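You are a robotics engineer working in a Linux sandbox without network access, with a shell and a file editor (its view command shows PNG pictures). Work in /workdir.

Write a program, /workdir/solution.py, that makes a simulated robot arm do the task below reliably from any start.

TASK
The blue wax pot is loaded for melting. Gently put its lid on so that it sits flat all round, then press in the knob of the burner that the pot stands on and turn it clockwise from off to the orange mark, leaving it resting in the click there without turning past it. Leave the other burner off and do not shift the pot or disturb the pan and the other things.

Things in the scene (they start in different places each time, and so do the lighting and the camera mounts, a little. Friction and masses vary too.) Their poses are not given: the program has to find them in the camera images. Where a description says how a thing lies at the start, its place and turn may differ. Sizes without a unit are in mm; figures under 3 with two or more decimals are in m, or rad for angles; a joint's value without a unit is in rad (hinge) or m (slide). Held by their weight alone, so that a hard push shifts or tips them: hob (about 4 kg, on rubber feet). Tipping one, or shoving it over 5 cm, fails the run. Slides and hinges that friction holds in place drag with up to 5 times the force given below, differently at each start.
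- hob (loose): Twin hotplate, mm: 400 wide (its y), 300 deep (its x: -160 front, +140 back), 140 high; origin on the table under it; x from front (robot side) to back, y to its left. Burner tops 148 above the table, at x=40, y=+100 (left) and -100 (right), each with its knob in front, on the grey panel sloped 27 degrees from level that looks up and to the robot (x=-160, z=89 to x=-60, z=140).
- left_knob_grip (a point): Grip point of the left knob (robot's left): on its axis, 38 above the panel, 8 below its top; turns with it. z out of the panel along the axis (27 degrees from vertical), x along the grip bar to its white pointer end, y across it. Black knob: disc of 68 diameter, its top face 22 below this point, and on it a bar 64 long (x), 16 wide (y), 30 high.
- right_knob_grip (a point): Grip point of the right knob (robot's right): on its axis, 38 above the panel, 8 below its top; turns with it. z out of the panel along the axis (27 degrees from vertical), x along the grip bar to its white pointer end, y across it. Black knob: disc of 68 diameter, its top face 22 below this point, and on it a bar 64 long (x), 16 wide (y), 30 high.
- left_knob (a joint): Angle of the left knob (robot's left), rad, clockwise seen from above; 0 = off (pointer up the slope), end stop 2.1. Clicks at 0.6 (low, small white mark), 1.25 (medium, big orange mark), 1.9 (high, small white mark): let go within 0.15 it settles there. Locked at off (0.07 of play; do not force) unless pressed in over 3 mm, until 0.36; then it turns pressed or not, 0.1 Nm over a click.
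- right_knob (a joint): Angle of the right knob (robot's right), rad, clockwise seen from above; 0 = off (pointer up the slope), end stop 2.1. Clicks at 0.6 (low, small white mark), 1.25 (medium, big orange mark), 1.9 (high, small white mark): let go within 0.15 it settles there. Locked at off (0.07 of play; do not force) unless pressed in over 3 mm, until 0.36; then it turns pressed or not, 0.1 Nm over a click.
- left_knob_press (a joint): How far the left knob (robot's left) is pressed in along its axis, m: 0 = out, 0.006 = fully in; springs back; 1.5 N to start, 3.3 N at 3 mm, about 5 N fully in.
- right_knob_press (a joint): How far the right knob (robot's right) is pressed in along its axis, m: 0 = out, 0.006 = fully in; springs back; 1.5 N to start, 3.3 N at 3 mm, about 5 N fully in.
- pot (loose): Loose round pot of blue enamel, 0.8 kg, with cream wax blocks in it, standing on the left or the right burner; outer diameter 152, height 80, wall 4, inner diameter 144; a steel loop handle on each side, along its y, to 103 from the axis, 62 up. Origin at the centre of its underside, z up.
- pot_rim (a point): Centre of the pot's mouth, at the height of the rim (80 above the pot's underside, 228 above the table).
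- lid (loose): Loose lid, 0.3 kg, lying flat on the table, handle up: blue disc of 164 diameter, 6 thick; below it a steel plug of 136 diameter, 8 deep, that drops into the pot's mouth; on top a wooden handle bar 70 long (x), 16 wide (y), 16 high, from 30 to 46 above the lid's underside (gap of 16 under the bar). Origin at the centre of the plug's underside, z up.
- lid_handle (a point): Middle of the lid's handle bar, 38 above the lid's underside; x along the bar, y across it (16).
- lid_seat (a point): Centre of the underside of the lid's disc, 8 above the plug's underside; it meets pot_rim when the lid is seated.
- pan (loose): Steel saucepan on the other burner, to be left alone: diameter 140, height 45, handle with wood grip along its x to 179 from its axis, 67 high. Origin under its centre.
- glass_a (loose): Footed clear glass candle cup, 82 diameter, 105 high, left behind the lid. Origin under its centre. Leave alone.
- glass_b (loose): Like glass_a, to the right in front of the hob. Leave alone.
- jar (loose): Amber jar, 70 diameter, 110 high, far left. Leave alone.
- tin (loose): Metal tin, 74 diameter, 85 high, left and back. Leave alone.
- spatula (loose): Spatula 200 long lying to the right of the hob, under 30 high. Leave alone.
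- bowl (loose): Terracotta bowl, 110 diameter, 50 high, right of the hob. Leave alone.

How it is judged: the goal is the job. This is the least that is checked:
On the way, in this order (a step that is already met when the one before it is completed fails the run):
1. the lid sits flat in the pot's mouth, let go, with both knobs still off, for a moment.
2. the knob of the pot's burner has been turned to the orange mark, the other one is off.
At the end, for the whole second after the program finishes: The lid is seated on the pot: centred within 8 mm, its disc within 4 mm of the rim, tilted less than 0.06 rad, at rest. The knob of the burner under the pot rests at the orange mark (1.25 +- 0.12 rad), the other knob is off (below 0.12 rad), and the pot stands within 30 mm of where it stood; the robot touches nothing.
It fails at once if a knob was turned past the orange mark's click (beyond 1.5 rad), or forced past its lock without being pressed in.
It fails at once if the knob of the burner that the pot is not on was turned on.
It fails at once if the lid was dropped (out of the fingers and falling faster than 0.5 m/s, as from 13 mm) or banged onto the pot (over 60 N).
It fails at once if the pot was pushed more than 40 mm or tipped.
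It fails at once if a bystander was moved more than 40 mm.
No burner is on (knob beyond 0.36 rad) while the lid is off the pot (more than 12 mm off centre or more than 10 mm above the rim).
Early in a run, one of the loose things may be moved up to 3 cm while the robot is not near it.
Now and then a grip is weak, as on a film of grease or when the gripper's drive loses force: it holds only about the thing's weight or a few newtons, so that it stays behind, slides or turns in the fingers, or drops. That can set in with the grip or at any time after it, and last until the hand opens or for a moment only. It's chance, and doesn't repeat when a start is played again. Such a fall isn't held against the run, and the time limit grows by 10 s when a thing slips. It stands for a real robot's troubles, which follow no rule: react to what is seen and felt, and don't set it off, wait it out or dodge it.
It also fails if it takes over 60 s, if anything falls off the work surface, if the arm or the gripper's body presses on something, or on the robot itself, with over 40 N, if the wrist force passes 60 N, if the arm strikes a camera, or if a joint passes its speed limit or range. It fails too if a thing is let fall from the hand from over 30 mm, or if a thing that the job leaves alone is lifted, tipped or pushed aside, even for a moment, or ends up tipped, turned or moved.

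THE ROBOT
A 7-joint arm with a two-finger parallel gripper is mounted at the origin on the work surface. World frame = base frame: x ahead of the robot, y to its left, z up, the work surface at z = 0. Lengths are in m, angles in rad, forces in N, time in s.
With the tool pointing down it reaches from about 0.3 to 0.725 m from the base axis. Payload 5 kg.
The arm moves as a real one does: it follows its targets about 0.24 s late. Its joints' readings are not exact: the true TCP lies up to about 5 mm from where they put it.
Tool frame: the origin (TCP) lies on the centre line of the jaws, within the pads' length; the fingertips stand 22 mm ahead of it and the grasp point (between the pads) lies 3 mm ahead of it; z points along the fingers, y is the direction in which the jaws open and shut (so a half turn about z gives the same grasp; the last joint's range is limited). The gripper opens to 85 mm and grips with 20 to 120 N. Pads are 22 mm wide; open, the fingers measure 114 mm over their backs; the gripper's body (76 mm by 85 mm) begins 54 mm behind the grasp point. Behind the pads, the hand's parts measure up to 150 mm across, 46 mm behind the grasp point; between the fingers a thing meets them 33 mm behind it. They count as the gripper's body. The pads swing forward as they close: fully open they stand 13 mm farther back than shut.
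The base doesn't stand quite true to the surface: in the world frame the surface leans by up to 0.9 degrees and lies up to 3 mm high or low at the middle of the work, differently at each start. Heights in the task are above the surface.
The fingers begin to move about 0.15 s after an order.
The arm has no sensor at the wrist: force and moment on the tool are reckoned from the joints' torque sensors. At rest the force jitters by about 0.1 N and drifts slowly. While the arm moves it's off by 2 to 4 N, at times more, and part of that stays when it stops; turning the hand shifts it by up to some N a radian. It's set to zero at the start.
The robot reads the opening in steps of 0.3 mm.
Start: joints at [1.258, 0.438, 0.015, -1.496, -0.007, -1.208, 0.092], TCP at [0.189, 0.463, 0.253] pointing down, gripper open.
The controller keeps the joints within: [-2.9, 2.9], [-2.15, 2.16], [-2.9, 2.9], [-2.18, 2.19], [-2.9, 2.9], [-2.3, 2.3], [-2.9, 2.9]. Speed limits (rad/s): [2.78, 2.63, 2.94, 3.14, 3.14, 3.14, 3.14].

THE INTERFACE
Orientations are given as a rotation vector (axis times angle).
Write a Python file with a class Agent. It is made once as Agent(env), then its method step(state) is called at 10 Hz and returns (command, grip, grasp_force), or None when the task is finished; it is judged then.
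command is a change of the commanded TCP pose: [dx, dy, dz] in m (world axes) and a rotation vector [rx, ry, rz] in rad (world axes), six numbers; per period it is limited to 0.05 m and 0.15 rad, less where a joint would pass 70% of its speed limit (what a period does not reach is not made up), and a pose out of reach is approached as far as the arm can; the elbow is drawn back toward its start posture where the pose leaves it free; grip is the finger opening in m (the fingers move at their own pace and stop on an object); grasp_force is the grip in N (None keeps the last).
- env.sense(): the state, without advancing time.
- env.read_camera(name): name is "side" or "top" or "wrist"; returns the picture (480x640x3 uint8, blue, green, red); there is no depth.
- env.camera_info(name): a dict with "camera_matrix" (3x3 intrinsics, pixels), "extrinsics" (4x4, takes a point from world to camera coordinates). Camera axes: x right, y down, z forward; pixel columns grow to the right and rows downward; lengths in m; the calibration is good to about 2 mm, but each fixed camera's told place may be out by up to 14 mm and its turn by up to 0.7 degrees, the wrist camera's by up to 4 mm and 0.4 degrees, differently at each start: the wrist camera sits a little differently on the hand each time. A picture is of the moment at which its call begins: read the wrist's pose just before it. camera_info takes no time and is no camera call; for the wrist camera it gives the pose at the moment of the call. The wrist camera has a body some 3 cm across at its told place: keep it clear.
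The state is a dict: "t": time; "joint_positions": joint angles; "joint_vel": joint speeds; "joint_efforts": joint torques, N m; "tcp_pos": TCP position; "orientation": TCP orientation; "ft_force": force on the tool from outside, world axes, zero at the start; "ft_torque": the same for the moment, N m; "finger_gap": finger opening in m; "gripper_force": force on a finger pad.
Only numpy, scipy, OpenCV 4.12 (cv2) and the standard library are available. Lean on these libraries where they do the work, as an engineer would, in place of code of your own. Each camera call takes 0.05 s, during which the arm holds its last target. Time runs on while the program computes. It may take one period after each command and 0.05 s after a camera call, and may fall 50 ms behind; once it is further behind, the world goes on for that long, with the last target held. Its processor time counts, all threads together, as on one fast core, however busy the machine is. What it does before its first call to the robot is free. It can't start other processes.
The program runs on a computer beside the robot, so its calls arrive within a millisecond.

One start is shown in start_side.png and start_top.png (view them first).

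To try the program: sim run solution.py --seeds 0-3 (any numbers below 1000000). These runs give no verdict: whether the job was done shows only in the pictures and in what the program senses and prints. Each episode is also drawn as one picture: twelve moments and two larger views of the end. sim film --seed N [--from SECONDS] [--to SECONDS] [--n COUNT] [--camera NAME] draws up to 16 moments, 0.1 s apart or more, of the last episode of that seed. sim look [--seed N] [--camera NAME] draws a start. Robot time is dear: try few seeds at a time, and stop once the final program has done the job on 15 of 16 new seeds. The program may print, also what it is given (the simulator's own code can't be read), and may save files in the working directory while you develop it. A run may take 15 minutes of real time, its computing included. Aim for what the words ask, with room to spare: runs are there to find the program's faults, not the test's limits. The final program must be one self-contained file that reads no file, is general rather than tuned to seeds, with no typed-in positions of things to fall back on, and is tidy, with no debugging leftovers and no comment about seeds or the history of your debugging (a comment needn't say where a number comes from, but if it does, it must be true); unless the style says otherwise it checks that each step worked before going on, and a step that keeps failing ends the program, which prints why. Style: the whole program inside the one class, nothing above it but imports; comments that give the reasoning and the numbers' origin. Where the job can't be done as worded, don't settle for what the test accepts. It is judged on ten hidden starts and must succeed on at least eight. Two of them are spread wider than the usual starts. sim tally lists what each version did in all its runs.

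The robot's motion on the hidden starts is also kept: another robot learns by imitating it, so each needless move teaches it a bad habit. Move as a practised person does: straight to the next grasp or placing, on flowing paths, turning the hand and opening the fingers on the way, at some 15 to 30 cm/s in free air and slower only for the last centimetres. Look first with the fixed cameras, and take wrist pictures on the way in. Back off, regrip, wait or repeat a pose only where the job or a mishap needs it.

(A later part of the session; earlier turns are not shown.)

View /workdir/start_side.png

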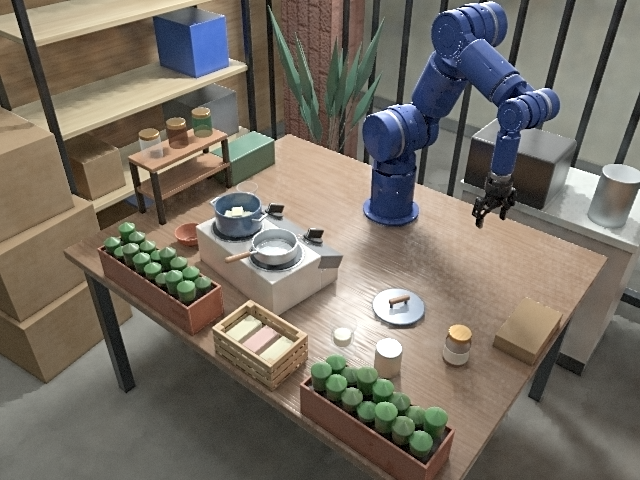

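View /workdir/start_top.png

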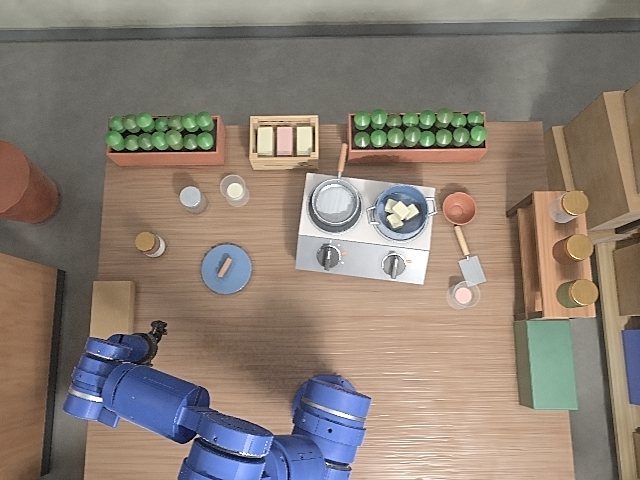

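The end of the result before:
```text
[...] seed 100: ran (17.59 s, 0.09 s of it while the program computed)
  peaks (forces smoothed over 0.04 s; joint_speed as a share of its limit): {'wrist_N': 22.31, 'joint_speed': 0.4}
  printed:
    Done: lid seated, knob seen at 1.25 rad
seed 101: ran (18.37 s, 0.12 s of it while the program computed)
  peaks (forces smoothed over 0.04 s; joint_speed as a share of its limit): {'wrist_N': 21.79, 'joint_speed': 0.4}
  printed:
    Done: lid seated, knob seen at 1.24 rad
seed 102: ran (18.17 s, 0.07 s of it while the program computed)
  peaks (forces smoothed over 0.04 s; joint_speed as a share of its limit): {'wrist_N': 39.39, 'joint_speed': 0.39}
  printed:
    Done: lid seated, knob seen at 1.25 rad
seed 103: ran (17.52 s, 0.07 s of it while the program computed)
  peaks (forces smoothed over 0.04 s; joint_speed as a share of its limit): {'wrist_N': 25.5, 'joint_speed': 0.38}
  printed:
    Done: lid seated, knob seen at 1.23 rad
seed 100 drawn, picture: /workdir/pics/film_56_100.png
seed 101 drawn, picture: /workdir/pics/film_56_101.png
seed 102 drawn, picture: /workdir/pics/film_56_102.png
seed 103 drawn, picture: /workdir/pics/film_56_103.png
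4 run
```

```bash
cd /workdir && sim run solution.py --seeds 104-107; cat > ends.py <<'E'
import sys,glob,cv2,numpy as np,os
rows=[]
for s in sys.argv[1:]:
    f=max(glob.glob('pics/film_*_%s.png'%s),key=os.path.getmtime);im=cv2.imread(f)[675:]
    r=np.hstack([im[60:400,100:440],cv2.resize(im[80:330,700:1100],(544,340))]);cv2.putText(r,s,(5,25),0,.8,(0,255,255),2);rows.append(r)
cv2.imwrite('pics/ends.png',np.vstack([np.hstack(rows[i:i+2]) for i in range(0,len(rows),2)]))
E
python3 ends.py 100 101 102 103 104 105 106 107
```

View /workdir/pics/ends.png

```text
seed 104: ran (17.43 s, 0.08 s of it while the program computed)
  peaks (forces smoothed over 0.04 s; joint_speed as a share of its limit): {'wrist_N': 25.15, 'joint_speed': 0.42}
  printed:
    Done: lid seated, knob seen at 1.24 rad
seed 105: ran (18.14 s, 0.09 s of it while the program computed)
  peaks (forces smoothed over 0.04 s; joint_speed as a share of its limit): {'wrist_N': 29.82, 'joint_speed': 0.42}
  printed:
    Done: lid seated, knob seen at 1.24 rad
seed 106: ran (17.77 s, 0.07 s of it while the program computed)
  peaks (forces smoothed over 0.04 s; joint_speed as a share of its limit): {'wrist_N': 25.45, 'joint_speed': 0.45}
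  printed:
    Done: lid seated, knob seen at 1.27 rad
seed 107: ran (17.03 s, 0.08 s of it while the program computed)
  peaks (forces smoothed over 0.04 s; joint_speed as a share of its limit): {'wrist_N': 24.67, 'joint_speed': 0.42}
  printed:
    Done: lid seated, knob seen at 1.25 rad
seed 104 drawn, picture: /workdir/pics/film_60_104.png
seed 105 drawn, picture: /workdir/pics/film_60_105.png
seed 106 drawn, picture: /workdir/pics/film_60_106.png
seed 107 drawn, picture: /workdir/pics/film_60_107.png
4 run
```

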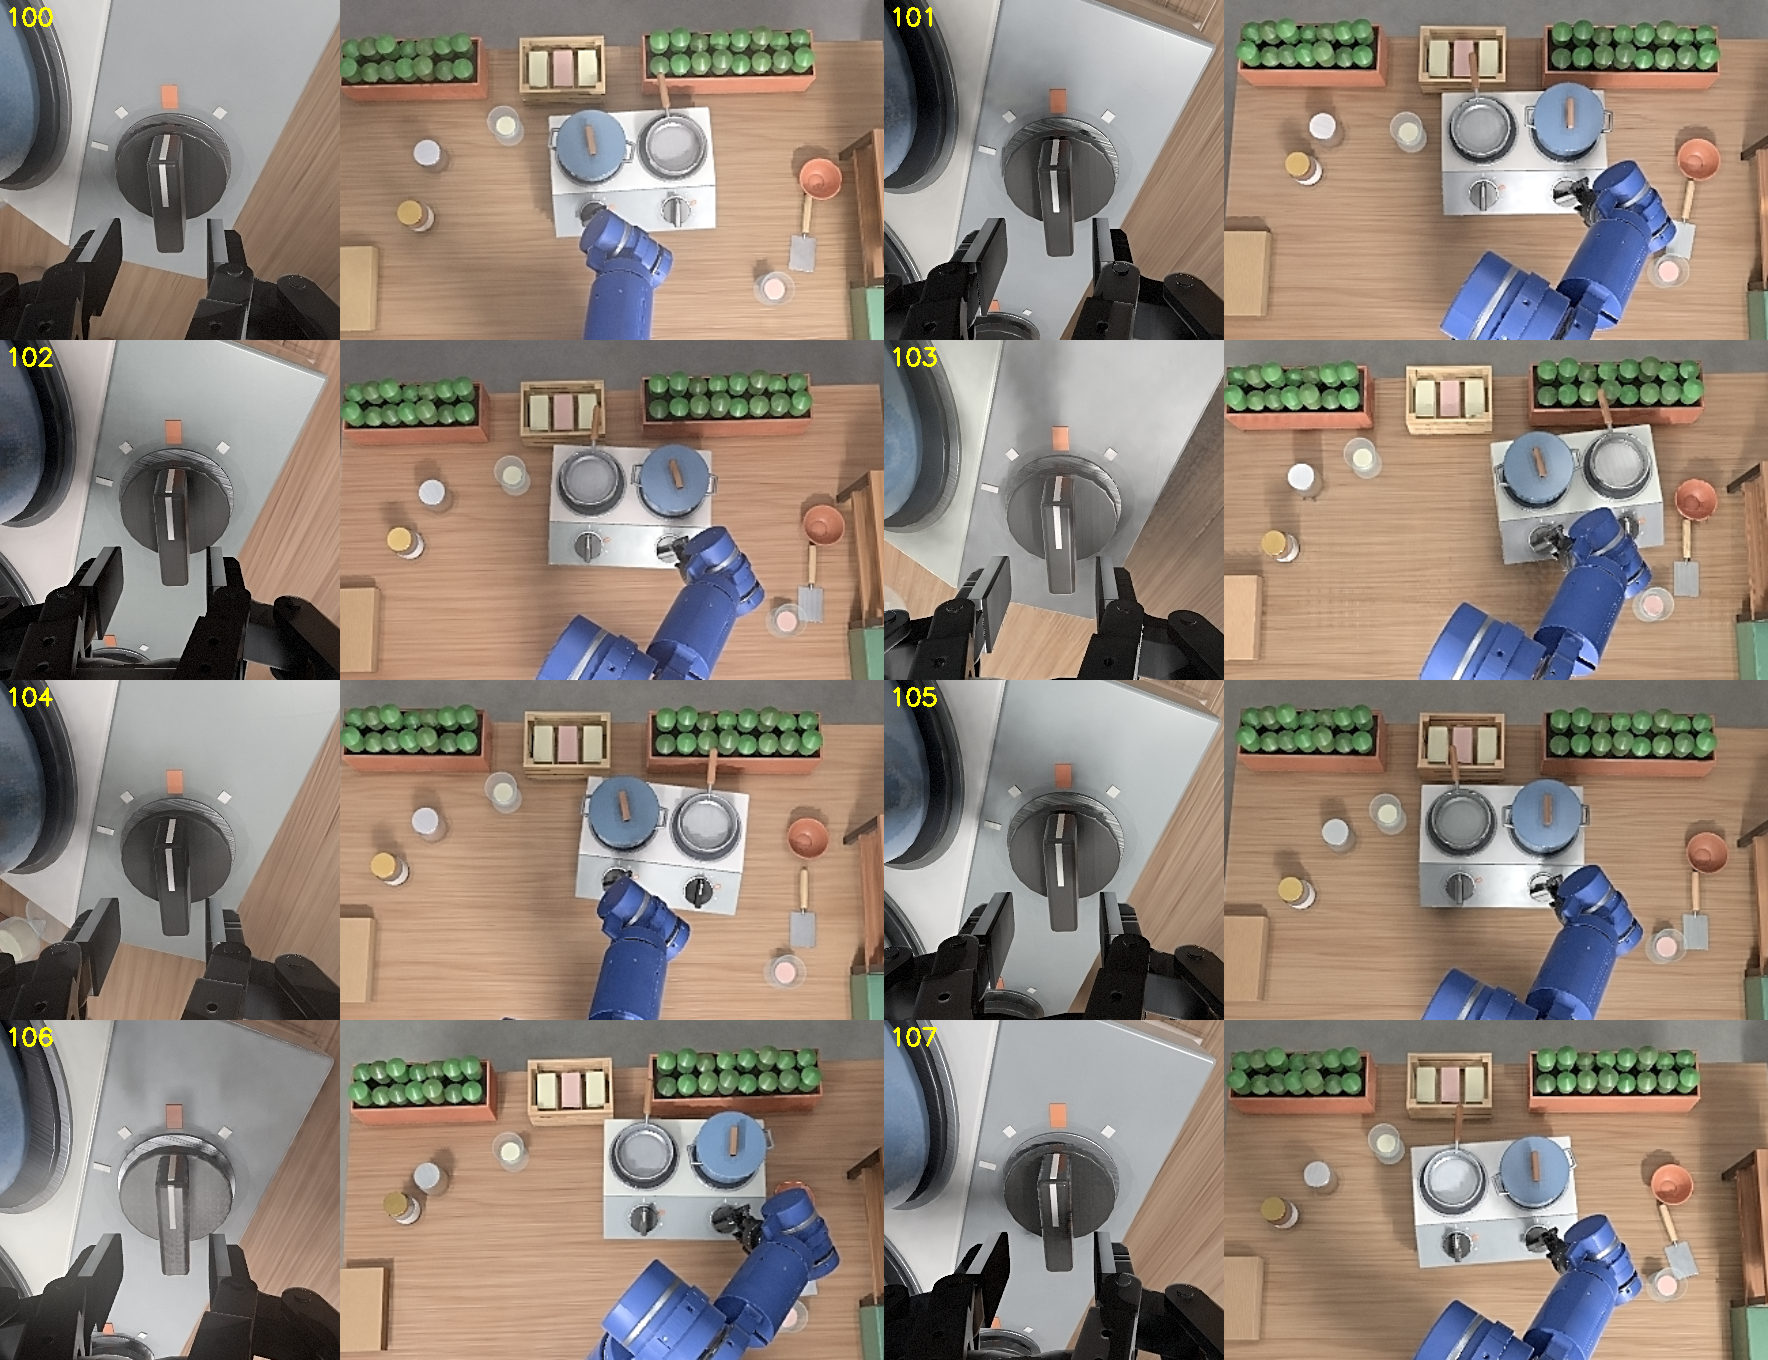

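```bash
cd /workdir && sim run solution.py --seeds 108-111 | grep -v drawn; sim run solution.py --seeds 112-115 | grep -v drawn; python3 ends.py 108 109 110 111 112 113 114 115
```

View /workdir/pics/ends.png

```text
seed 108: ran (17.87 s, 0.07 s of it while the program computed)
  peaks (forces smoothed over 0.04 s; joint_speed as a share of its limit): {'wrist_N': 21.3, 'joint_speed': 0.41}
  printed:
    Done: lid seated, knob seen at 1.25 rad
seed 109: ran (17.12 s, 0.07 s of it while the program computed)
  peaks (forces smoothed over 0.04 s; joint_speed as a share of its limit): {'wrist_N': 28.36, 'joint_speed': 0.36}
  printed:
    Done: lid seated, knob seen at 1.25 rad
seed 110: ran (17.77 s, 0.07 s of it while the program computed)
  peaks (forces smoothed over 0.04 s; joint_speed as a share of its limit): {'wrist_N': 26.43, 'joint_speed': 0.39}
  printed:
    Done: lid seated, knob seen at 1.24 rad
seed 111: ran (17.87 s, 0.07 s of it while the program computed)
  peaks (forces smoothed over 0.04 s; joint_speed as a share of its limit): {'wrist_N': 29.59, 'joint_speed': 0.36}
  printed:
    Done: lid seated, knob seen at 1.25 rad
4 run
seed 112: ran (18.5 s, 0.1 s of it while the program computed)
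  peaks (forces smoothed over 0.04 s; joint_speed as a share of its limit): {'wrist_N': 31.86, 'joint_speed': 0.38}
  printed:
    Done: lid seated, knob seen at 1.23 rad
seed 113: ran (19.18 s, 0.08 s of it while the program computed)
  peaks (forces smoothed over 0.04 s; joint_speed as a share of its limit): {'wrist_N': 34.0, 'joint_speed': 0.42}
  printed:
    Done: lid seated, knob seen at 1.23 rad
seed 114: ran (18.07 s, 0.07 s of it while the program computed)
  peaks (forces smoothed over 0.04 s; joint_speed as a share of its limit): {'wrist_N': 29.55, 'joint_speed': 0.46}
  printed:
    Done: lid seated, knob seen at 1.24 rad
seed 115: ran (17.12 s, 0.07 s of it while the program computed)
  peaks (forces smoothed over 0.04 s; joint_speed as a share of its limit): {'wrist_N': 24.58, 'joint_speed': 0.41}
  printed:
    Done: lid seated, knob seen at 1.24 rad
4 run
```

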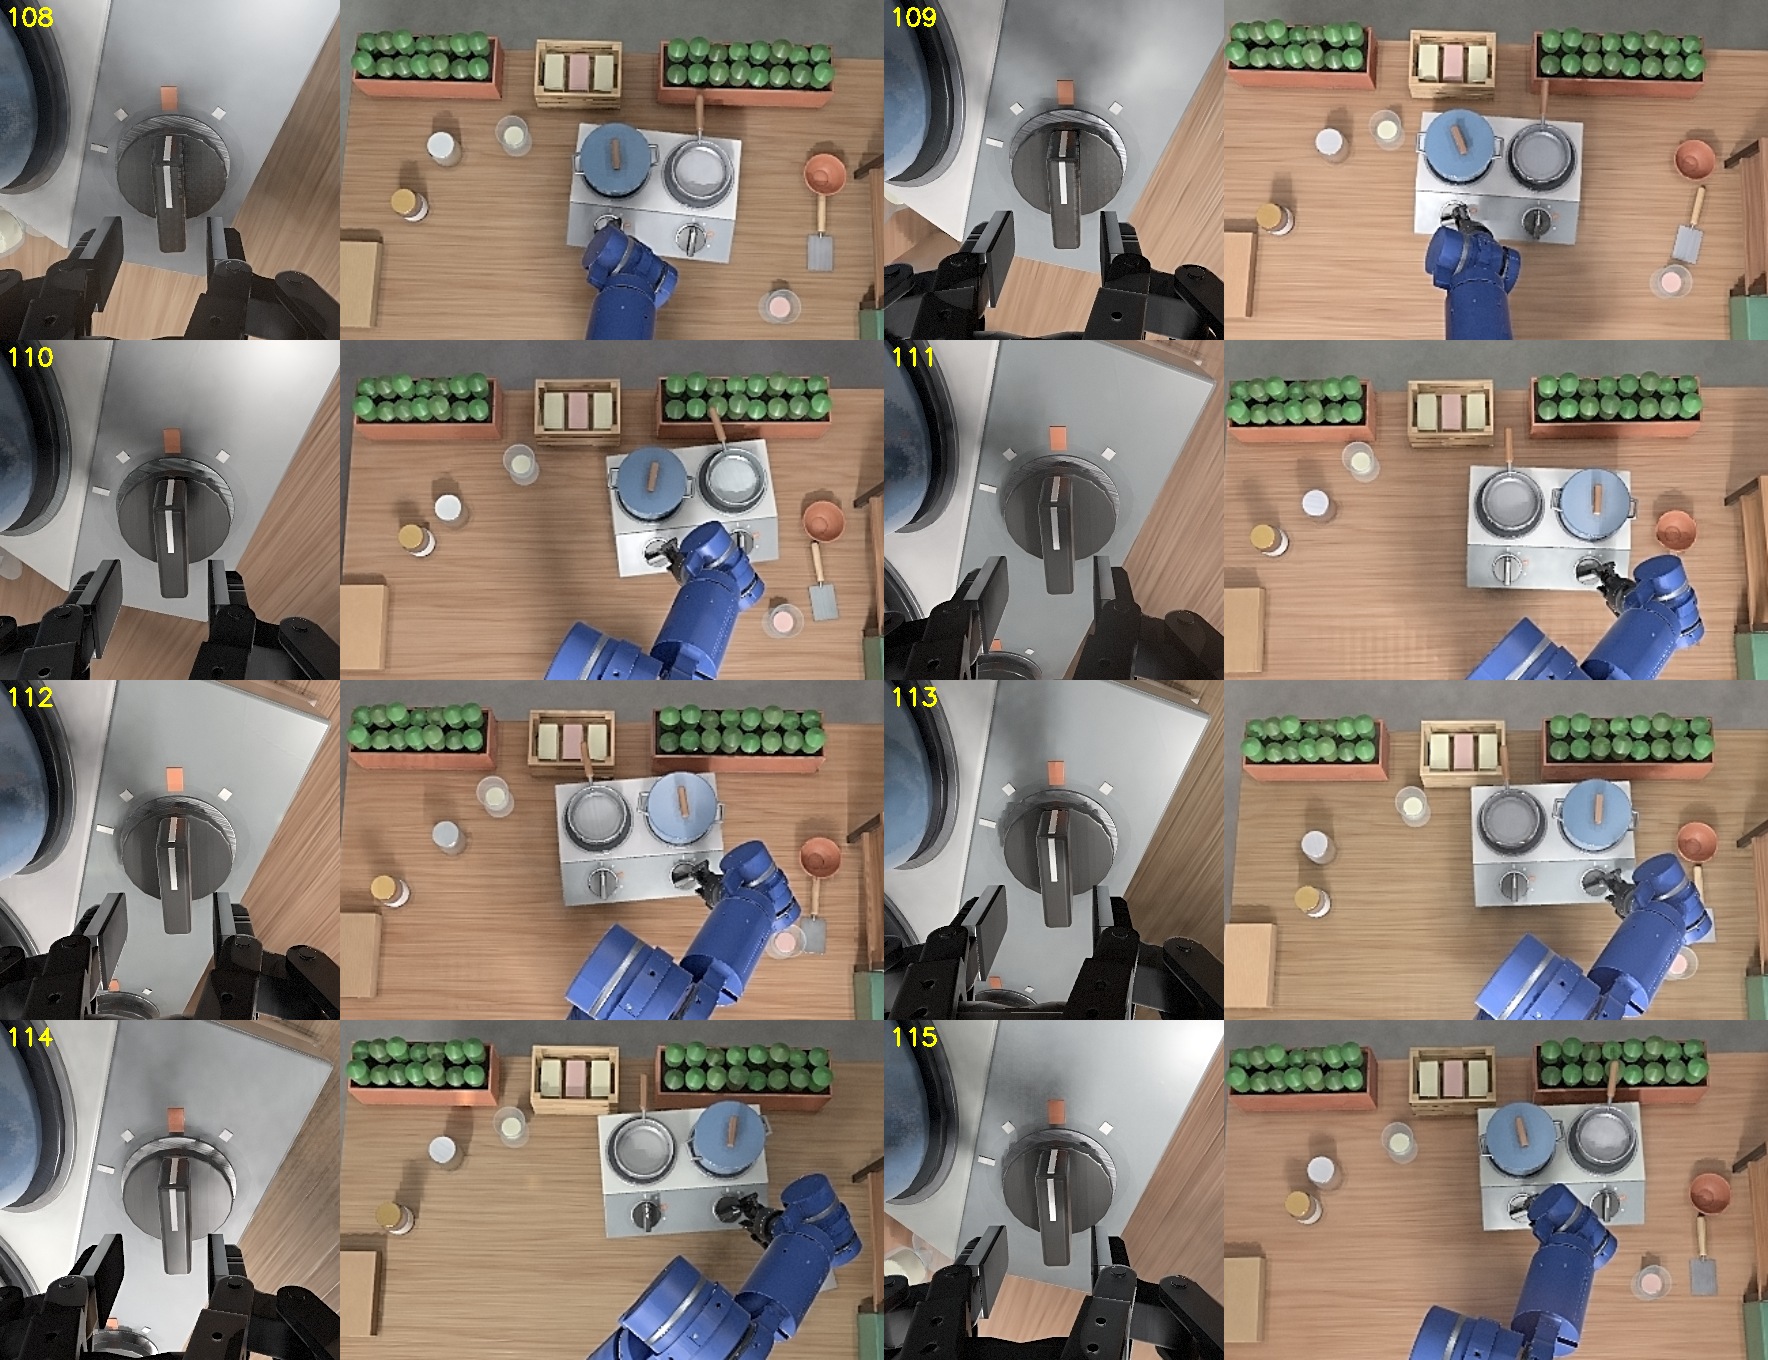

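```bash
cd /workdir && cat > df.py <<'E'
import glob,cv2,numpy as np,os
T=[]
for s in range(100,116):
    im=cv2.imread(max(glob.glob('pics/film_*_%d.png'%s),key=os.path.getmtime))
    a,b=im[0:225,0:300],im[450:675,900:1200]
    d=cv2.absdiff(a,b).max(2);o=(0.6*b).astype(np.uint8);o[d>45]=(0,0,255)
    o=cv2.resize(o[70:200,50:260],None,fx=2.2,fy=2.2);cv2.putText(o,str(s),(5,25),0,.8,(0,255,255),2);T.append(o)
cv2.imwrite('pics/df.png',np.vstack([np.hstack(T[i:i+4]) for i in range(0,16,4)]))
E
python3 df.py; sim tally | tail -25; grep -n -i "seed\|debug\|open(" solution.py; wc -l solution.py
```

View /workdir/pics/df.png

```text
versions 1-2: 14 runs
version 3, dev.py: 2 runs, on seeds 0,5; peak wrist force 60 N, highest fall 0 mm, largest shift of a thing to be left alone 0 mm
version 4, dev.py: 4 runs, on seeds 1-2,6,10; peak wrist force 42 N, highest fall 0 mm, largest shift of a thing to be left alone 5 mm
version 5, dev.py: 2 runs, on seeds 2,6; peak wrist force 43 N, highest fall 0 mm, largest shift of a thing to be left alone 6 mm
version 6, dev.py: 4 runs, on seeds 2-4,7; peak wrist force 42 N, highest fall 0 mm, largest shift of a thing to be left alone 0 mm
version 7, dev.py: 8 runs, on seeds 20-27; peak wrist force 60 N, highest fall 0 mm, largest shift of a thing to be left alone 0 mm
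version 8, dev.py: 5 runs, on seeds 21-23,25-26; peak wrist force 45 N, highest fall 0 mm, largest shift of a thing to be left alone 0 mm
version 9, dev.py: 4 runs, on seeds 22-23,25-26; peak wrist force 32 N, highest fall 0 mm, largest shift of a thing to be left alone 1 mm
version 10, dev.py: 4 runs, on seeds 4,21-22,27; peak wrist force 37 N, highest fall 0 mm, largest shift of a thing to be left alone 0 mm
version 11, dev.py: 1 runs, on seeds 27; peak wrist force 24 N, highest fall 0 mm, largest shift of a thing to be left alone 0 mm
version 12, dev.py: 2 runs, on seeds 30-31; peak wrist force 39 N, highest fall 0 mm, largest shift of a thing to be left alone 0 mm
version 13, dev.py: 2 runs, on seeds 31-32; peak wrist force 27 N, highest fall 0 mm, largest shift of a thing to be left alone 1 mm
version 14, solution.py as it stands: 16 runs, on seeds 100-115; peak wrist force 39 N, highest fall 0 mm, largest shift of a thing to be left alone 2 mm
923 solution.py
```

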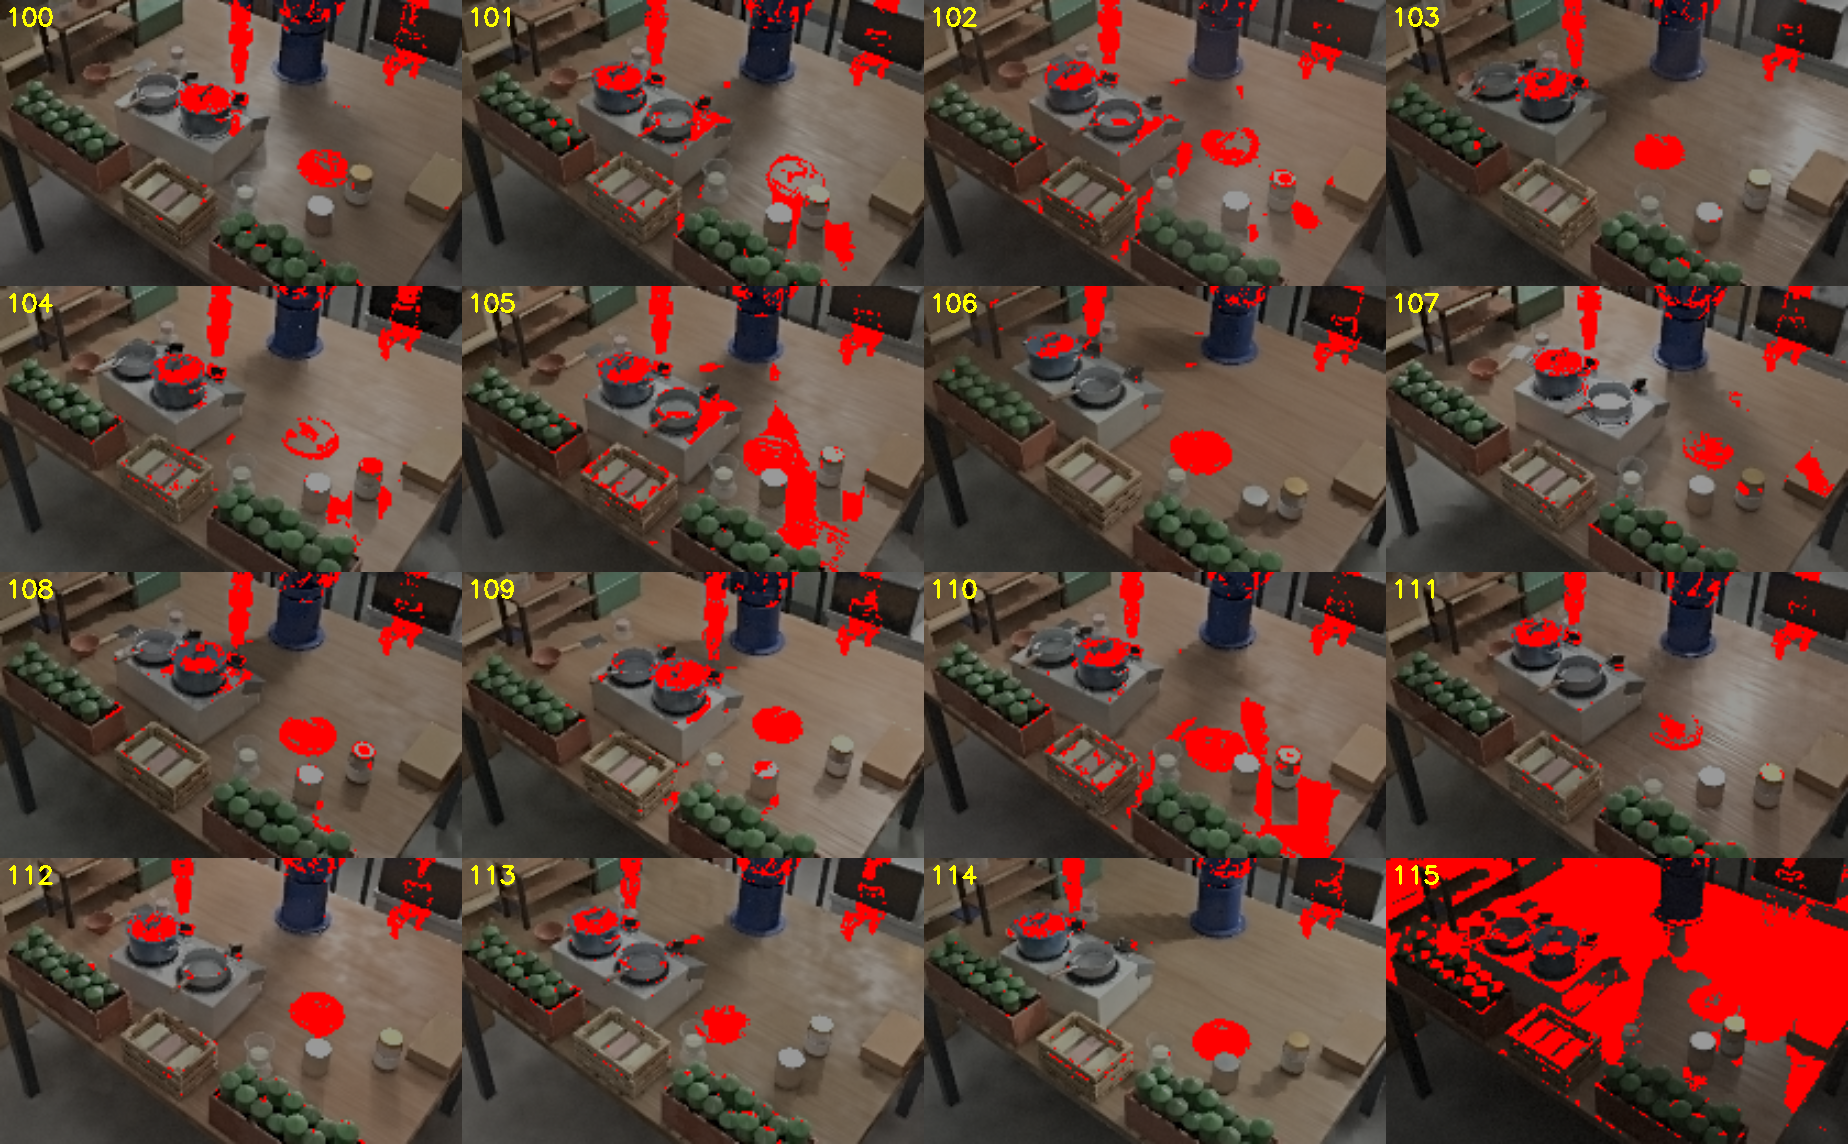

